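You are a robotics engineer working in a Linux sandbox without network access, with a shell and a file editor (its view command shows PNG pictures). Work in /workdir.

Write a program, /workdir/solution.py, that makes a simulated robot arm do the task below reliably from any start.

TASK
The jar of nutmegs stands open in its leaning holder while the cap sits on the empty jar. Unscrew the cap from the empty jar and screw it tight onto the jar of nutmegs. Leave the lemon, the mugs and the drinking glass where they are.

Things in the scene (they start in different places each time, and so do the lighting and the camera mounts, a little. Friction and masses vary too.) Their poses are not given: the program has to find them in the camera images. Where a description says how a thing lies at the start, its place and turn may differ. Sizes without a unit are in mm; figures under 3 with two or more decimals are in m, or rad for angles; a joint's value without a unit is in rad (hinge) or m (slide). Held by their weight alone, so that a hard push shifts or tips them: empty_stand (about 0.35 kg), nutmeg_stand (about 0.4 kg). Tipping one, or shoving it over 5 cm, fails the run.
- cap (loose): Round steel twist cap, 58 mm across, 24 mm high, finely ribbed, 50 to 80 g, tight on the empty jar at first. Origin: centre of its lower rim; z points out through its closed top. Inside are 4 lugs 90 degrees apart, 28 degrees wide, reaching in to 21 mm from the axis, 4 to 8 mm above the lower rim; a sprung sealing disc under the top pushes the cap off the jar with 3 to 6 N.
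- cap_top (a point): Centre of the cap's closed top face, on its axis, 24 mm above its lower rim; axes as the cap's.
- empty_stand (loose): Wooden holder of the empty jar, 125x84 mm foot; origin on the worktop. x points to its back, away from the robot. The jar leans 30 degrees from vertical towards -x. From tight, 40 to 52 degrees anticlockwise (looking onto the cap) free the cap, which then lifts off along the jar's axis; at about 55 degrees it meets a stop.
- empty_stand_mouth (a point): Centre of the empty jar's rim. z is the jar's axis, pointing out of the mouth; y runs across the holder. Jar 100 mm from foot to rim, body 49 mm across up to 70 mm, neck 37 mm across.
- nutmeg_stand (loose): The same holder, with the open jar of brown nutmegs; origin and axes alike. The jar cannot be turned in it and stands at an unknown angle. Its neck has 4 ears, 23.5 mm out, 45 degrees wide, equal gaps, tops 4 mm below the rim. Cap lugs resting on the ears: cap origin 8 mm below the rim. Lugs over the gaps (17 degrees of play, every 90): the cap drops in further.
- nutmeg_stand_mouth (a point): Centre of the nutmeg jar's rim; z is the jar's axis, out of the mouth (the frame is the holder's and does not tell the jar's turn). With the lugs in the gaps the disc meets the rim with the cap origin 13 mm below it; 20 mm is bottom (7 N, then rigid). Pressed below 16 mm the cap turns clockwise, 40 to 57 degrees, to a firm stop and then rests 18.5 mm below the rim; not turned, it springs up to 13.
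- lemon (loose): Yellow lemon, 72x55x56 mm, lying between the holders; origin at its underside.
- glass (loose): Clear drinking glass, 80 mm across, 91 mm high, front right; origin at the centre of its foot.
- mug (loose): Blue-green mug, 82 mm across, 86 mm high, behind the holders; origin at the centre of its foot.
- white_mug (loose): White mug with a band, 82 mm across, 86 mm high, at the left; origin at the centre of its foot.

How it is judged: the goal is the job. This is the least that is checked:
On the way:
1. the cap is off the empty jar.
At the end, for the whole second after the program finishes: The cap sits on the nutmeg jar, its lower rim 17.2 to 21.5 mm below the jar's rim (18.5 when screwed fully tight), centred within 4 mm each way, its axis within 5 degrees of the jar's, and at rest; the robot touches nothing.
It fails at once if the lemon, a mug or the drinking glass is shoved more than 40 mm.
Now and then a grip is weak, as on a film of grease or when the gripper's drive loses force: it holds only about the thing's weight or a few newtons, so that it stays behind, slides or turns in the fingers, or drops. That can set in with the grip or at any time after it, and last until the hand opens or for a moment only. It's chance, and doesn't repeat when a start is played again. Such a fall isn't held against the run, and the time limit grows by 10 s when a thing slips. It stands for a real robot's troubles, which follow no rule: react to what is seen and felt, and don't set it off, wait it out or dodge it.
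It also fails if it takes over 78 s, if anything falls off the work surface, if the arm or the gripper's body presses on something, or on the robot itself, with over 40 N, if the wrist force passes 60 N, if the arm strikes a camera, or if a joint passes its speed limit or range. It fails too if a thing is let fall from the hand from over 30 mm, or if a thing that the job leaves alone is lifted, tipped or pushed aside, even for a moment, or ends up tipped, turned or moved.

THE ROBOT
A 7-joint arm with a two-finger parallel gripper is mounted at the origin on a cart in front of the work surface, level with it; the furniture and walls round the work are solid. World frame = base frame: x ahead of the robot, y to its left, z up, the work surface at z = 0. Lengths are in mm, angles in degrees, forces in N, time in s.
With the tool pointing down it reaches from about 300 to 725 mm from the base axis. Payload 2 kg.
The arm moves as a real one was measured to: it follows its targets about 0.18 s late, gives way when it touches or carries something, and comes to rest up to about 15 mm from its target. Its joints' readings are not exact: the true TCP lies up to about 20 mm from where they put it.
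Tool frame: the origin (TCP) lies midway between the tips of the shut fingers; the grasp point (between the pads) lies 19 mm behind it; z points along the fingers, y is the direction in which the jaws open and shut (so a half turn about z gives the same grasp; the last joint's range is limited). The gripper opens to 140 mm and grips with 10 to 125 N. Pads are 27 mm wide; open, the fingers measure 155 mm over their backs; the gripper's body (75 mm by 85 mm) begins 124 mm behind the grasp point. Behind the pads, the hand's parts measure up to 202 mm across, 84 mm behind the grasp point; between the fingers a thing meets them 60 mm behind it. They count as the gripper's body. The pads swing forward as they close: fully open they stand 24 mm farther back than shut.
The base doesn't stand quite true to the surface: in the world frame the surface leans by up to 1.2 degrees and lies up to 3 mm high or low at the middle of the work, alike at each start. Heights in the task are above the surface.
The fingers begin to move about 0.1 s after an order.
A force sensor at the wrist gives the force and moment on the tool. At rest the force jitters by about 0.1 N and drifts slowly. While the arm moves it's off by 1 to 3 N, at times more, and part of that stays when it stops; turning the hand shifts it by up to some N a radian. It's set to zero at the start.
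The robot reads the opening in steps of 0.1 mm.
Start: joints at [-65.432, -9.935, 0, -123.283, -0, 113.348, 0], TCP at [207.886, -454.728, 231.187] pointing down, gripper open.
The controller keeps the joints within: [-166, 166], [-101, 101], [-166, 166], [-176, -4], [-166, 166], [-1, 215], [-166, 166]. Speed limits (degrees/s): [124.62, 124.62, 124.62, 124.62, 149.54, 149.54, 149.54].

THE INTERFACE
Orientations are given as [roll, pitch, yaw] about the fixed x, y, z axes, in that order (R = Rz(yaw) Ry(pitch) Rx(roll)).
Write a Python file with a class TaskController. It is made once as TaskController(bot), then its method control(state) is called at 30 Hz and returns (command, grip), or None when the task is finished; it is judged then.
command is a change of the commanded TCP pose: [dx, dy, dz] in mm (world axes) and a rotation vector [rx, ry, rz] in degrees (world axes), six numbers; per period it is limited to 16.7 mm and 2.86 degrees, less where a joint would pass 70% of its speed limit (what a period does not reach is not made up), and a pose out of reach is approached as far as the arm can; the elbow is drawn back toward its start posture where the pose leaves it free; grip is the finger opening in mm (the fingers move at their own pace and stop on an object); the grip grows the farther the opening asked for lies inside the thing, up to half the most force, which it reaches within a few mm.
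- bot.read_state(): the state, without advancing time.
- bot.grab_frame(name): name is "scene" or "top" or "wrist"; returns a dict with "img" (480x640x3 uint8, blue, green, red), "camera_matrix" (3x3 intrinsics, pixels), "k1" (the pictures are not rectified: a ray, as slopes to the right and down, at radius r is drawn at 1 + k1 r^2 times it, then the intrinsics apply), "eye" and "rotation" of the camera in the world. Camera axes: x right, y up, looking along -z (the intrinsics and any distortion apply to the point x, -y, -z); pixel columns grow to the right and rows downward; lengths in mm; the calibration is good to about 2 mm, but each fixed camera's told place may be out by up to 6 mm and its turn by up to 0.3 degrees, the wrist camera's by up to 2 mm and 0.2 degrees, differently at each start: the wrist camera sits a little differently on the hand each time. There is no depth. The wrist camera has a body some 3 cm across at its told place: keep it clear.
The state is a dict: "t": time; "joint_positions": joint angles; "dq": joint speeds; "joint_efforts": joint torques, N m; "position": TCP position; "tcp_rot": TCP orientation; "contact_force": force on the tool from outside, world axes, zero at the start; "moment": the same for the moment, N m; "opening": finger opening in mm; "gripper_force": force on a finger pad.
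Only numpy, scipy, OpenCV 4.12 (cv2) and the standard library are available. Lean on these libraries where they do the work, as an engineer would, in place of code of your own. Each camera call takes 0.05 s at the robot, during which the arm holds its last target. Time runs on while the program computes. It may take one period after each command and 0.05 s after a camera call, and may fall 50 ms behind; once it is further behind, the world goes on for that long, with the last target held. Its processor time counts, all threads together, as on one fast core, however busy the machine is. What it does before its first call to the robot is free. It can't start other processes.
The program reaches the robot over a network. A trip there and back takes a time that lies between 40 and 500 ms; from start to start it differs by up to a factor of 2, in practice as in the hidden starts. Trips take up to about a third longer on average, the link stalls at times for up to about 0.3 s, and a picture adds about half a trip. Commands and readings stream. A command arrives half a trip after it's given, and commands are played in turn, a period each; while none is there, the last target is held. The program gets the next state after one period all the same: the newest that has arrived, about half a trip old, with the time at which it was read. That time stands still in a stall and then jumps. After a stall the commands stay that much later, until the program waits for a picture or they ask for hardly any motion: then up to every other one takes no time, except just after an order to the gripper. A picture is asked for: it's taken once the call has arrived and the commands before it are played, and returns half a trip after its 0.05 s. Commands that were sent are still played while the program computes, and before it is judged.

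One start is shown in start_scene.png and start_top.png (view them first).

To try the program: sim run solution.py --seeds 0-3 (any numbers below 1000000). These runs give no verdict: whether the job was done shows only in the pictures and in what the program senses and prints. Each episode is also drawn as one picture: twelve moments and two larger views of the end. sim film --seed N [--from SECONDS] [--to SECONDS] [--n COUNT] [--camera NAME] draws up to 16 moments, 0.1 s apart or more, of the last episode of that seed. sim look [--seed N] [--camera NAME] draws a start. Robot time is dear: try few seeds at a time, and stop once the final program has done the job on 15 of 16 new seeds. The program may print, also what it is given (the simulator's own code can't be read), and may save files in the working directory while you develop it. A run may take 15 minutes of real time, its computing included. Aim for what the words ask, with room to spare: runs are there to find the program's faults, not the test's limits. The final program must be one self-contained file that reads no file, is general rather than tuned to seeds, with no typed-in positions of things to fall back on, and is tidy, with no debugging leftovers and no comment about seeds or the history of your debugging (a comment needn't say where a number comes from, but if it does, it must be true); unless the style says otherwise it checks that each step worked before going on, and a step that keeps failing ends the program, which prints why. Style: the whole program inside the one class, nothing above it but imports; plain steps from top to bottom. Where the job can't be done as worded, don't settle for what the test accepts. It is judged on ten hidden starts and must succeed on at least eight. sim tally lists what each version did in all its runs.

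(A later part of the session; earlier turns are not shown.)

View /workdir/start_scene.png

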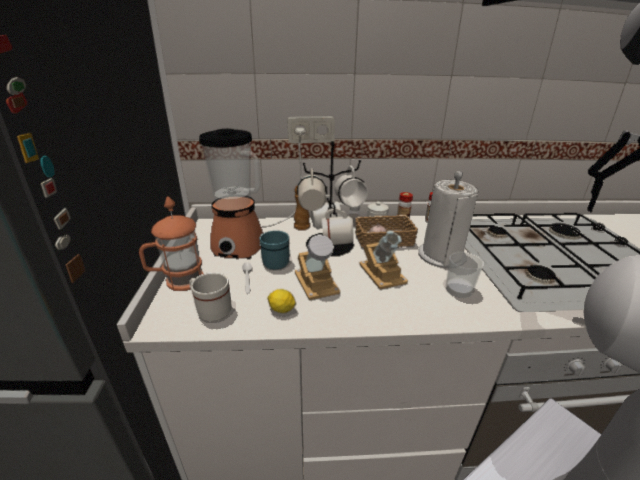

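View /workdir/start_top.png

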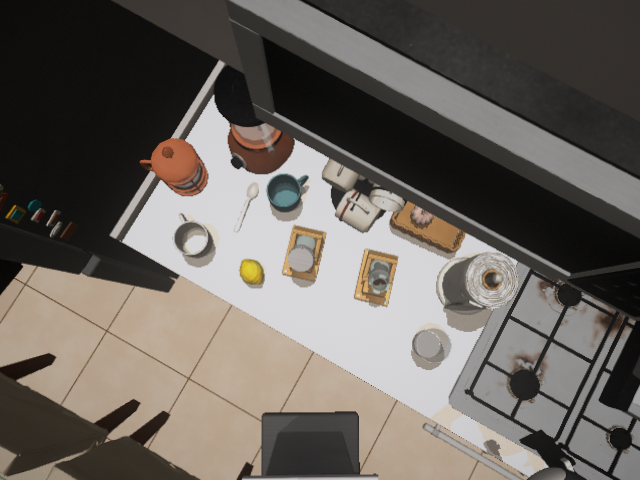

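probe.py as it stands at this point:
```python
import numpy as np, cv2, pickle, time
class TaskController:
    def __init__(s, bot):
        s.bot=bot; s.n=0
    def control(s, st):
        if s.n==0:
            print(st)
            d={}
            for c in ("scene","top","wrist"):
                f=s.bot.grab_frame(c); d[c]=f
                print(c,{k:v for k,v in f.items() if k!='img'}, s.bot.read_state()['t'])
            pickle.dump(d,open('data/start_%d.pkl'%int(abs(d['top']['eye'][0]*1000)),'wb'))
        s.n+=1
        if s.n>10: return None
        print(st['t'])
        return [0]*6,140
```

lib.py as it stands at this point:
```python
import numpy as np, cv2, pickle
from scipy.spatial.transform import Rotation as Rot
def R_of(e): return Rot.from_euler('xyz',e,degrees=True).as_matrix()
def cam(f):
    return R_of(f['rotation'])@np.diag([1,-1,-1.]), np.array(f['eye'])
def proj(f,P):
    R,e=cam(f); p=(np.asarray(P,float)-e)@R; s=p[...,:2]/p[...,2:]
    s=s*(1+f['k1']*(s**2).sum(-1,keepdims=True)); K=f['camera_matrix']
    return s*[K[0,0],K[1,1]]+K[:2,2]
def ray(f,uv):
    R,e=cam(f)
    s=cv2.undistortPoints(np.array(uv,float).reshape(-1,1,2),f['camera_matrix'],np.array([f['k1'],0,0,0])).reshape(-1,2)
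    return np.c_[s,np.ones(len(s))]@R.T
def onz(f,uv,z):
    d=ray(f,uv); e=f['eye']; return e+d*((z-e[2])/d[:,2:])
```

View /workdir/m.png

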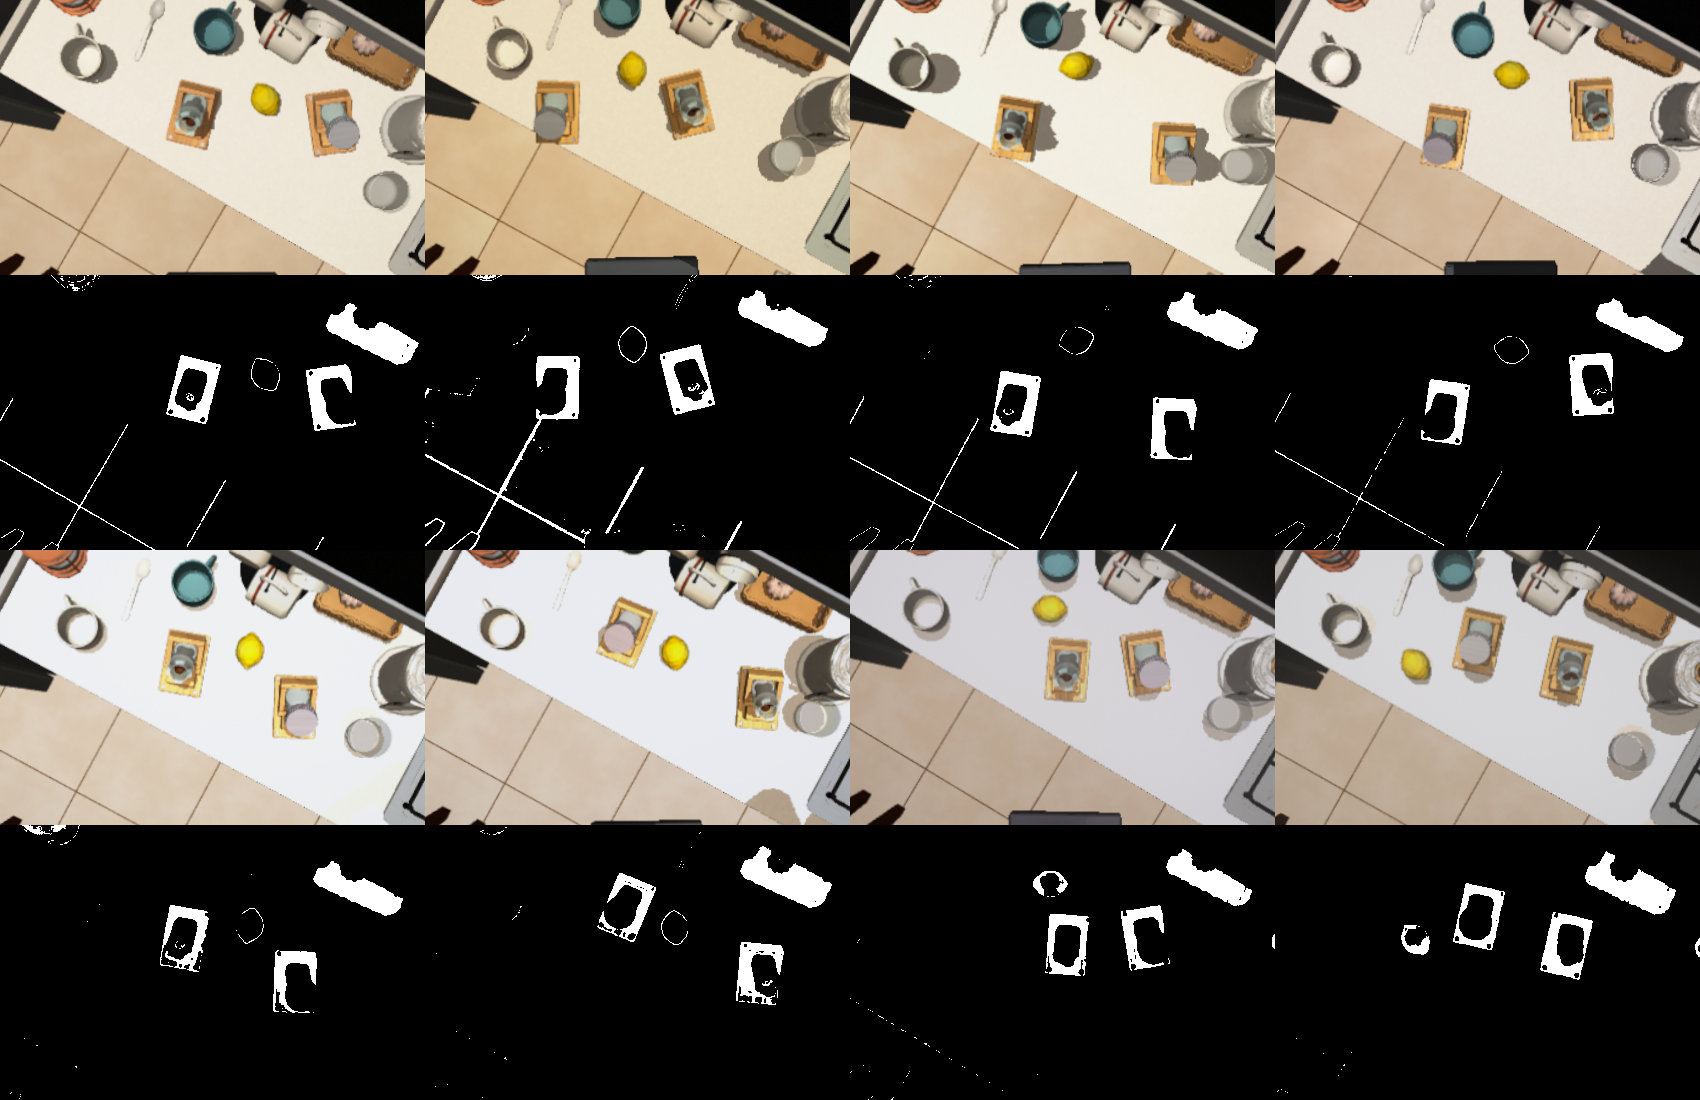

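```bash
cd /workdir; cat > probe.py <<'E'
import numpy as np, cv2, pickle, time
from scipy.spatial.transform import Rotation as Rot
def R_of(e): return Rot.from_euler('xyz',e,degrees=True).as_matrix()
def proj(f,P):
    R,e=R_of(f['rotation'])@np.diag([1,-1,-1.]), np.array(f['eye']); p=(np.asarray(P,float)-e)@R; s=p[...,:2]/p[...,2:]
    s=s*(1+f['k1']*(s**2).sum(-1,keepdims=True)); K=f['camera_matrix']
    return s*[K[0,0],K[1,1]]+K[:2,2]
def holders(f):
    X,Y=np.meshgrid(np.arange(350,850,2.),np.arange(-450,450,2.),indexing='ij')
    uv=proj(f,np.stack([X,Y,X*0+10],-1)).astype(np.float32)
    o=cv2.remap(f['img'],uv[...,0],uv[...,1],cv2.INTER_LINEAR)
    m=cv2.inRange(cv2.cvtColor(o,cv2.COLOR_BGR2HSV),(11,90,50),(28,205,255)).astype(np.float32)/255
    a,b=np.meshgrid(np.arange(-90,91,2.),np.arange(-90,91,2.),indexing='ij')
    S=[];yaws=np.radians(np.arange(-45,46,3))
    for y in yaws:
        u=a*np.cos(y)+b*np.sin(y); v=-a*np.sin(y)+b*np.cos(y)
        d=np.maximum(abs(u)-62.5,abs(v)-42)
        p=(d<0)&(d>-12); n=(d>2)&(d<14)
        S.append(cv2.filter2D(m,-1,(p/p.sum()-n/n.sum()).astype(np.float32)))
    S=np.array(S);res=[]
    for k in range(3):
        i,r,c=np.unravel_index(S.argmax(),S.shape); res.append((X[r,c],Y[r,c],yaws[i],S[i,r,c]))
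        S[:,np.hypot(X-X[r,c],Y-Y[r,c])<100]=0
    return res
class TaskController:
    def __init__(s, bot):
        s.bot=bot; s.g=s.run(); s.log=[]; s.fr=[]; s.grip=140
    def control(s, st):
        s.st=st
        if not s.log: s.p=st['position'].copy(); s.R=R_of(st['tcp_rot'])
        s.log.append(dict(st,cp=s.p.copy(),cR=s.R.copy()))
        c=next(s.g,None)
        if c is None:
            pickle.dump((s.log,s.fr),open('data/ex_%d.pkl'%int(s.fr[0]['eye'][0]*1000),'wb')); return None
        return c,s.grip
    def move(s,p,R,v=250,w=50):
        dp=p-s.p; rv=Rot.from_matrix(R@s.R.T).as_rotvec(degrees=True)
        n=int(30*max(1.5*np.linalg.norm(dp)/v,1.5*np.linalg.norm(rv)/w,.4))
        u=np.linspace(0,1,n+1); u=np.diff(u*u*(3-2*u))
        for k in u:
            s.p=s.p+dp*k; s.R=Rot.from_rotvec(rv*k,degrees=True).as_matrix()@s.R
            yield np.r_[dp*k,rv*k]
    def wait(s,t):
        for _ in range(int(t*30)): yield np.zeros(6)
    def grab(s,c):
        f=s.bot.grab_frame(c); f['st']=s.bot.read_state(); f['name']=c; s.fr.append(f)
        if c=='wrist':
            st=f['st'];R=R_of(st['tcp_rot'])
            print(round(st['t'],2),'cam',(R.T@(f['eye']-st['position'])).round(2),Rot.from_matrix(R.T@R_of(f['rotation'])).as_euler('xyz',degrees=True).round(2),'err',(st['position']-s.p).round(1),Rot.from_matrix(R@s.R.T).as_rotvec(degrees=True).round(2),'F',st['contact_force'].round(1),st['moment'].round(2),st['joint_positions'].round())
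        return f
    def run(s):
        H=holders(s.grab('top')); print(H); s.grab('scene'); s.grab('wrist')
        s.grip=90
        for x,y,yaw,_ in sorted(H[:2],key=lambda h:h[1]):
            Rz=R_of([0,0,np.degrees(yaw)]); M=Rz@R_of([0,-30,0]); mouth=np.array([x,y,0])+Rz@[-30,0,115]
            T=M@np.diag([1,-1,-1.])
            for off,spin in (([0,0,150],0),([0,0,60],0),([0,0,60],40),([0,0,60],-40),([70,0,30],0),([0,0,120],0)):
                yield from s.move(mouth+M@off,T@R_of([0,0,spin]))
                yield from s.wait(.8)
                s.grab('wrist')
            s.grab('top');s.grab('scene')
        for g in (58,0):
            s.grip=g
            yield from s.wait(1.2); s.grab('wrist')
E
sim run probe.py --seeds 5; ls data
```

```text
seed 5: ran (32.78 s, 0.33 s of it while the program computed)
  peaks (forces smoothed over 0.04 s; joint_speed as a share of its limit): {'wrist_N': 1.76, 'joint_speed': 0.43}
  printed:
    [(np.float64(676.0), np.float64(34.0), np.float64(-0.4188790204786391), np.float32(0.7906137)), (np.float64(536.0), np.float64(-234.0), np.float64(-0.10471975511965978), np.float32(0.76741606)), (np.float64(684.0), np.float64(-316.0), np.float64(-0.5759586531581288), np.float32(0.3810419))]
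    0.65 cam [ -78.18  -14.1  -223.45] [ 1.664e+02 -3.000e-02 -9.001e+01] err [-0. -0. -0.] [ 0.  0. -0.] F [0. 0. 0.] [-0.    0.    0.01] [ -65.  -10.    0. -123.    0.  113.   -0.]
    3.59 cam [ -78.18  -14.08 -223.52] [ 1.6644e+02 -7.0000e-02 -9.0020e+01] err [ 2.  -2.8 -2.7] [ 0.51  1.65 -1.03] F [-0.8 -0.3 -0.7] [0.01 1.04 0.  ] [ -32.  -35.   -2. -155.   19.  144.  -39.]
    5.16 cam [ -78.17  -14.06 -223.49] [ 1.6641e+02 -6.0000e-02 -9.0020e+01] err [-5.2  3.2 -5.3] [ 0.32  1.1  -0.83] F [-0.4 -0.3 -0.4] [0.06 1.05 0.01] [ -22.  -21.   -6. -157.   26.  161.  -44.]
    7.31 cam [ -78.2   -14.08 -223.45] [ 1.6641e+02 -3.0000e-02 -9.0060e+01] err [-4.5  2.  -3.8] [-0.65  0.45  0.84] F [-0.5 -0.2 -0.5] [ 0.1   1.06 -0.  ] [ -25.  -21.   -3. -157.   31.  161.  -10.]
    10.66 cam [ -78.17  -14.16 -223.45] [ 1.6641e+02 -3.0000e-02 -8.9970e+01] err [-0.7  2.8 -6.9] [ 0.79  1.   -1.09] F [-0.4 -0.7 -0.5] [-0.03  1.01 -0.01] [ -11.  -21.  -19. -157.   16.  163.  -77.]
    12.8 cam [ -78.18  -14.06 -223.45] [ 1.664e+02 -3.000e-02 -9.003e+01] err [-5.1  2.1 -1.1] [-1.07  0.14  0.96] F [-0.5 -0.4 -0.4] [ 0.05  1.08 -0.01] [ -15.  -10.   -9. -145.   24.  162.  -42.]
    14.4 cam [ -78.18  -14.1  -223.45] [ 1.664e+02 -3.000e-02 -9.001e+01] err [6.6 1.1 0.3] [ 0.42 -0.19  0.8 ] F [-0.4 -0.5 -0.1] [-0.01  1.09  0.01] [ -23.  -31.   -8. -156.   19.  151.  -41.]
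    17.69 cam [ -78.11  -14.07 -223.35] [ 1.664e+02 -4.000e-02 -9.002e+01] err [-3.2 -2.1 -1.2] [-0.27 -0.22  0.42] F [-0.7 -0.1 -0.6] [ 0.43  0.99 -0.  ] [ -27.  -21.   40. -140.   -8.  147.   44.]
    19.17 cam [ -78.35  -14.21 -223.3 ] [ 1.6644e+02 -5.0000e-02 -9.0020e+01] err [-5.1 -0.1 -2. ] [0.08 0.58 0.32] F [-0.7 -0.3 -0.5] [ 0.42  0.95 -0.01] [ -23.   -4.   33. -137.  -34.  154.   62.]
    21.32 cam [ -78.16  -14.11 -223.45] [ 1.664e+02 -3.000e-02 -9.002e+01] err [-4.1  1.1 -0. ] [0.37 0.26 0.57] F [ 0.1 -0.1 -0.2] [ 0.49  0.91 -0.01] [  -9.   -4.   19. -137.  -35.  154.  102.]
    24.68 cam [ -78.17  -14.1  -223.45] [ 1.664e+02 -3.000e-02 -9.001e+01] err [-4.9  3.5 -0.5] [ 1.38 -0.32 -1.4 ] F [-0.5 -0.6 -0.5] [ 0.34  0.96 -0.  ] [   3.   -3.    7. -137.  -37.  154.   26.]
    26.82 cam [ -78.19  -14.09 -223.46] [ 1.664e+02 -3.000e-02 -9.003e+01] err [-4.7 -1.4  0.3] [-0.6  -0.14  1.09] F [-0.5 -0.2 -0.3] [0.44 0.97 0.01] [   5.    5.    1. -125.  -34.  153.   56.]
    28.44 cam [ -78.18  -14.08 -223.44] [ 1.664e+02 -4.000e-02 -9.003e+01] err [7.1 0.7 0.5] [-0.91  0.03  0.88] F [-0.4 -0.2 -0.3] [ 0.46  0.96 -0.01] [  10.  -10.    3. -136.  -33.  146.   60.]
    30.06 cam [ -78.17  -14.08 -223.45] [ 1.664e+02 -3.000e-02 -9.002e+01] err [ 7.1 -0.   0.4] [-0.84  0.05  0.7 ] F [-0.5 -0.2 -0.3] [ 0.47  0.97 -0.01] [   9.  -10.    4. -136.  -32.  146.   60.]
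    31.4 cam [ -78.17  -14.09 -223.46] [ 1.664e+02 -3.000e-02 -9.002e+01] err [ 7.  -0.   0.3] [-0.82  0.06  0.61] F [-0.4 -0.1 -0.4] [ 0.46  0.96 -0.01] [   9.  -10.    4. -136.  -32.  146.   60.]
seed 5 drawn, picture: /workdir/pics/film_2_5.png
1 run
ex_508466.pkl
start_531984.pkl
```

```bash
cd /workdir; cat > t2.py <<'E'
from lib import *
log,fr=pickle.load(open('data/ex_508466.pkl','rb'))
w=[f['img'] for f in fr if f['name']=='wrist'][1:]
cv2.imwrite('m.png',np.vstack([np.hstack(w[:3]),np.hstack(w[3:6])]))
cv2.imwrite('m2.png',np.vstack([np.hstack(w[6:9]),np.hstack(w[9:12]),np.hstack(w[12:14]+[fr[-3]['img']])]))
E
python3 t2.py
```

View /workdir/m.png

View /workdir/m2.png

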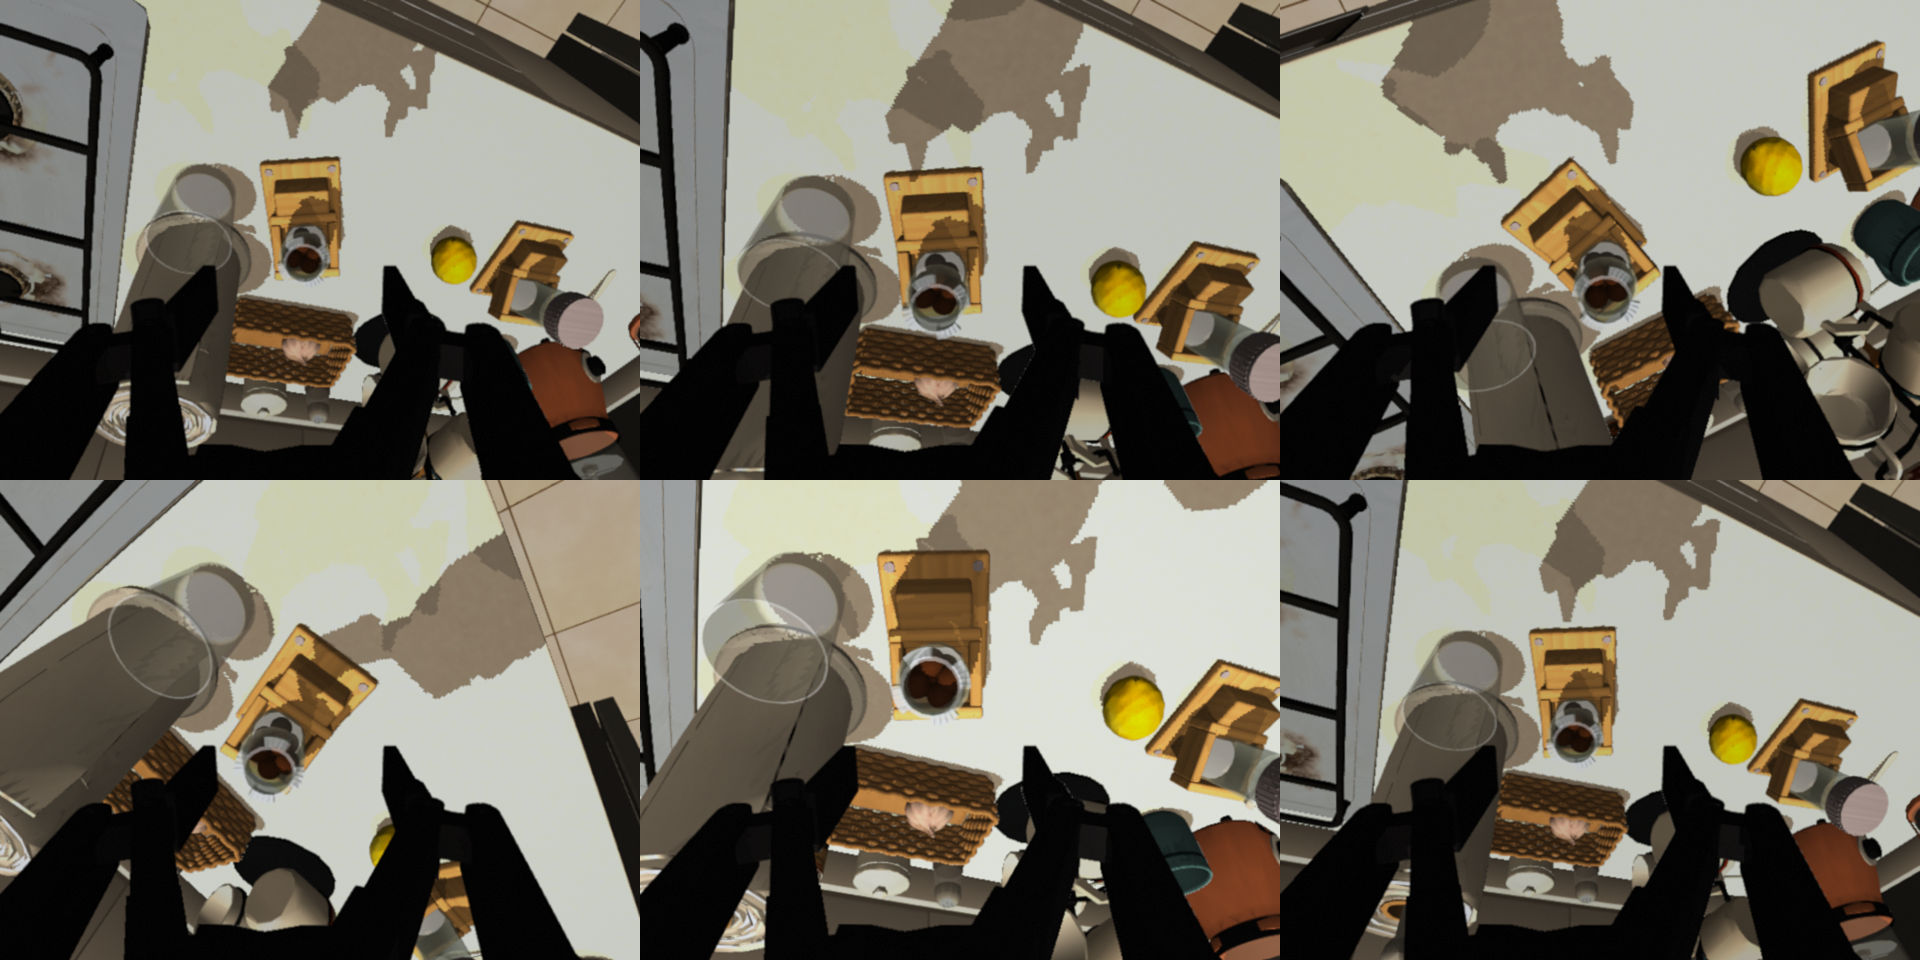

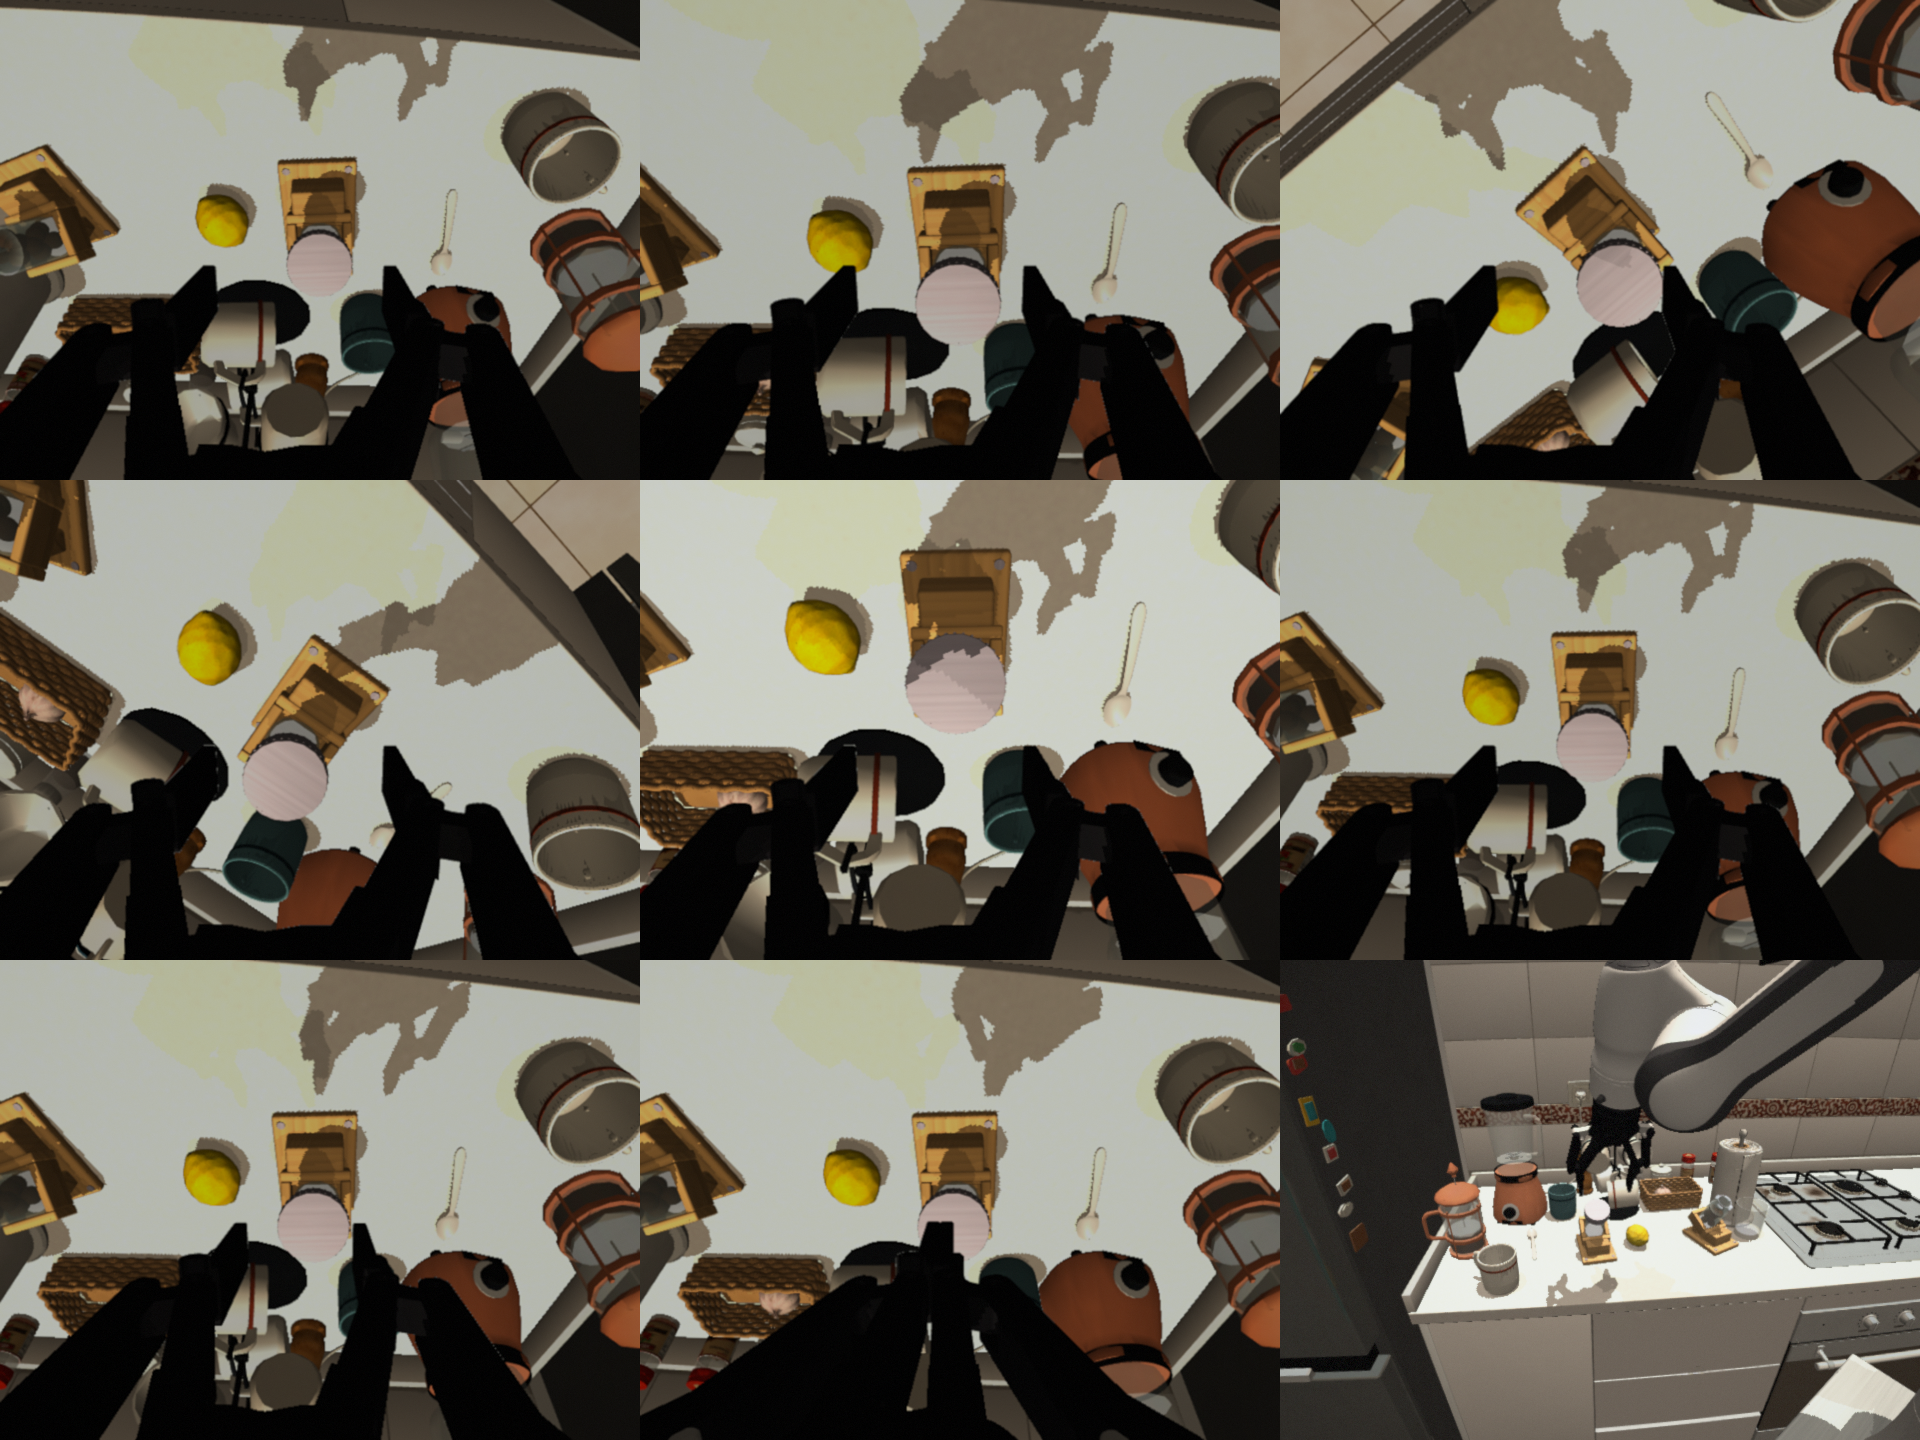

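```bash
cd /workdir; cat >> lib.py <<'E'
def plot(t,series,fn,W=1800,h=170):
    out=[]
    for name,y in series:
        y=np.array(y,float).reshape(len(t),-1); im=np.full((h,W,3),255,np.uint8)
        lo,hi=np.nanmin(y),np.nanmax(y); hi=max(hi,lo+1e-6)
        X=lambda v:(60+(v-t[0])/(t[-1]-t[0])*(W-70)); Y=lambda v:(h-8-(v-lo)/(hi-lo)*(h-16))
        for s in range(int(t[0])+1,int(t[-1])+1):
            cv2.line(im,(int(X(s)),0),(int(X(s)),h),(225,)*3); cv2.putText(im,str(s),(int(X(s))+1,h-2),0,.35,(90,)*3)
        st=10**np.floor(np.log10((hi-lo)/2)); st*= 5 if (hi-lo)/st>14 else 2 if (hi-lo)/st>7 else 1
        for v in np.arange(np.ceil(lo/st)*st,hi,st):
            cv2.line(im,(55,int(Y(v))),(W,int(Y(v))),(150,)*3 if abs(v)<1e-9 else (225,)*3); cv2.putText(im,'%.3g'%round(v,6),(2,int(Y(v))+4),0,.4,(0,0,0))
        for k in range(y.shape[1]):
            cv2.polylines(im,[np.c_[X(np.array(t)),Y(np.nan_to_num(y[:,k]))].astype(np.int32)],False,[(0,0,255),(0,160,0),(255,0,0),(0,0,0),(200,0,200),(0,160,200),(160,160,0)][k],1,cv2.LINE_AA)
        cv2.putText(im,name,(70,14),0,.5,(0,0,0)); im[-1]=0; out.append(im)
    cv2.imwrite(fn,np.vstack(out))
E
cat > t2.py <<'E'
from lib import *
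log,fr=pickle.load(open('data/ex_508466.pkl','rb'))
w=[f['img'] for f in fr if f['name']=='wrist'][1:]
z=lambda im,x,y:cv2.resize(im[y:y+200,x:x+160],None,fx=4,fy=4,interpolation=cv2.INTER_CUBIC)
cv2.imwrite('m.png',np.vstack([np.hstack([z(w[1],215,150),z(w[4],215,55),z(w[7],240,155)]),np.hstack([z(w[2],220,140),z(w[10],235,60),cv2.resize(w[2][0:200,480:640],None,fx=4,fy=4,interpolation=cv2.INTER_CUBIC)])]))
t=np.array([l['t'] for l in log])
g=lambda k:np.array([l[k] for l in log])
plot(t,[('err',g('position')-g('cp')),('rerr',[Rot.from_matrix(R_of(l['tcp_rot'])@l['cR'].T).as_rotvec(degrees=True) for l in log]),('dq',g('dq')),('F',g('contact_force')),('M',[R_of(l['tcp_rot']).T@l['moment'] for l in log]),('Mz',[(R_of(l['tcp_rot']).T@l['moment'])[2] for l in log]),('open',g('opening'))],'m2.png')
E
python3 t2.py
```

View /workdir/m.png

View /workdir/m2.png

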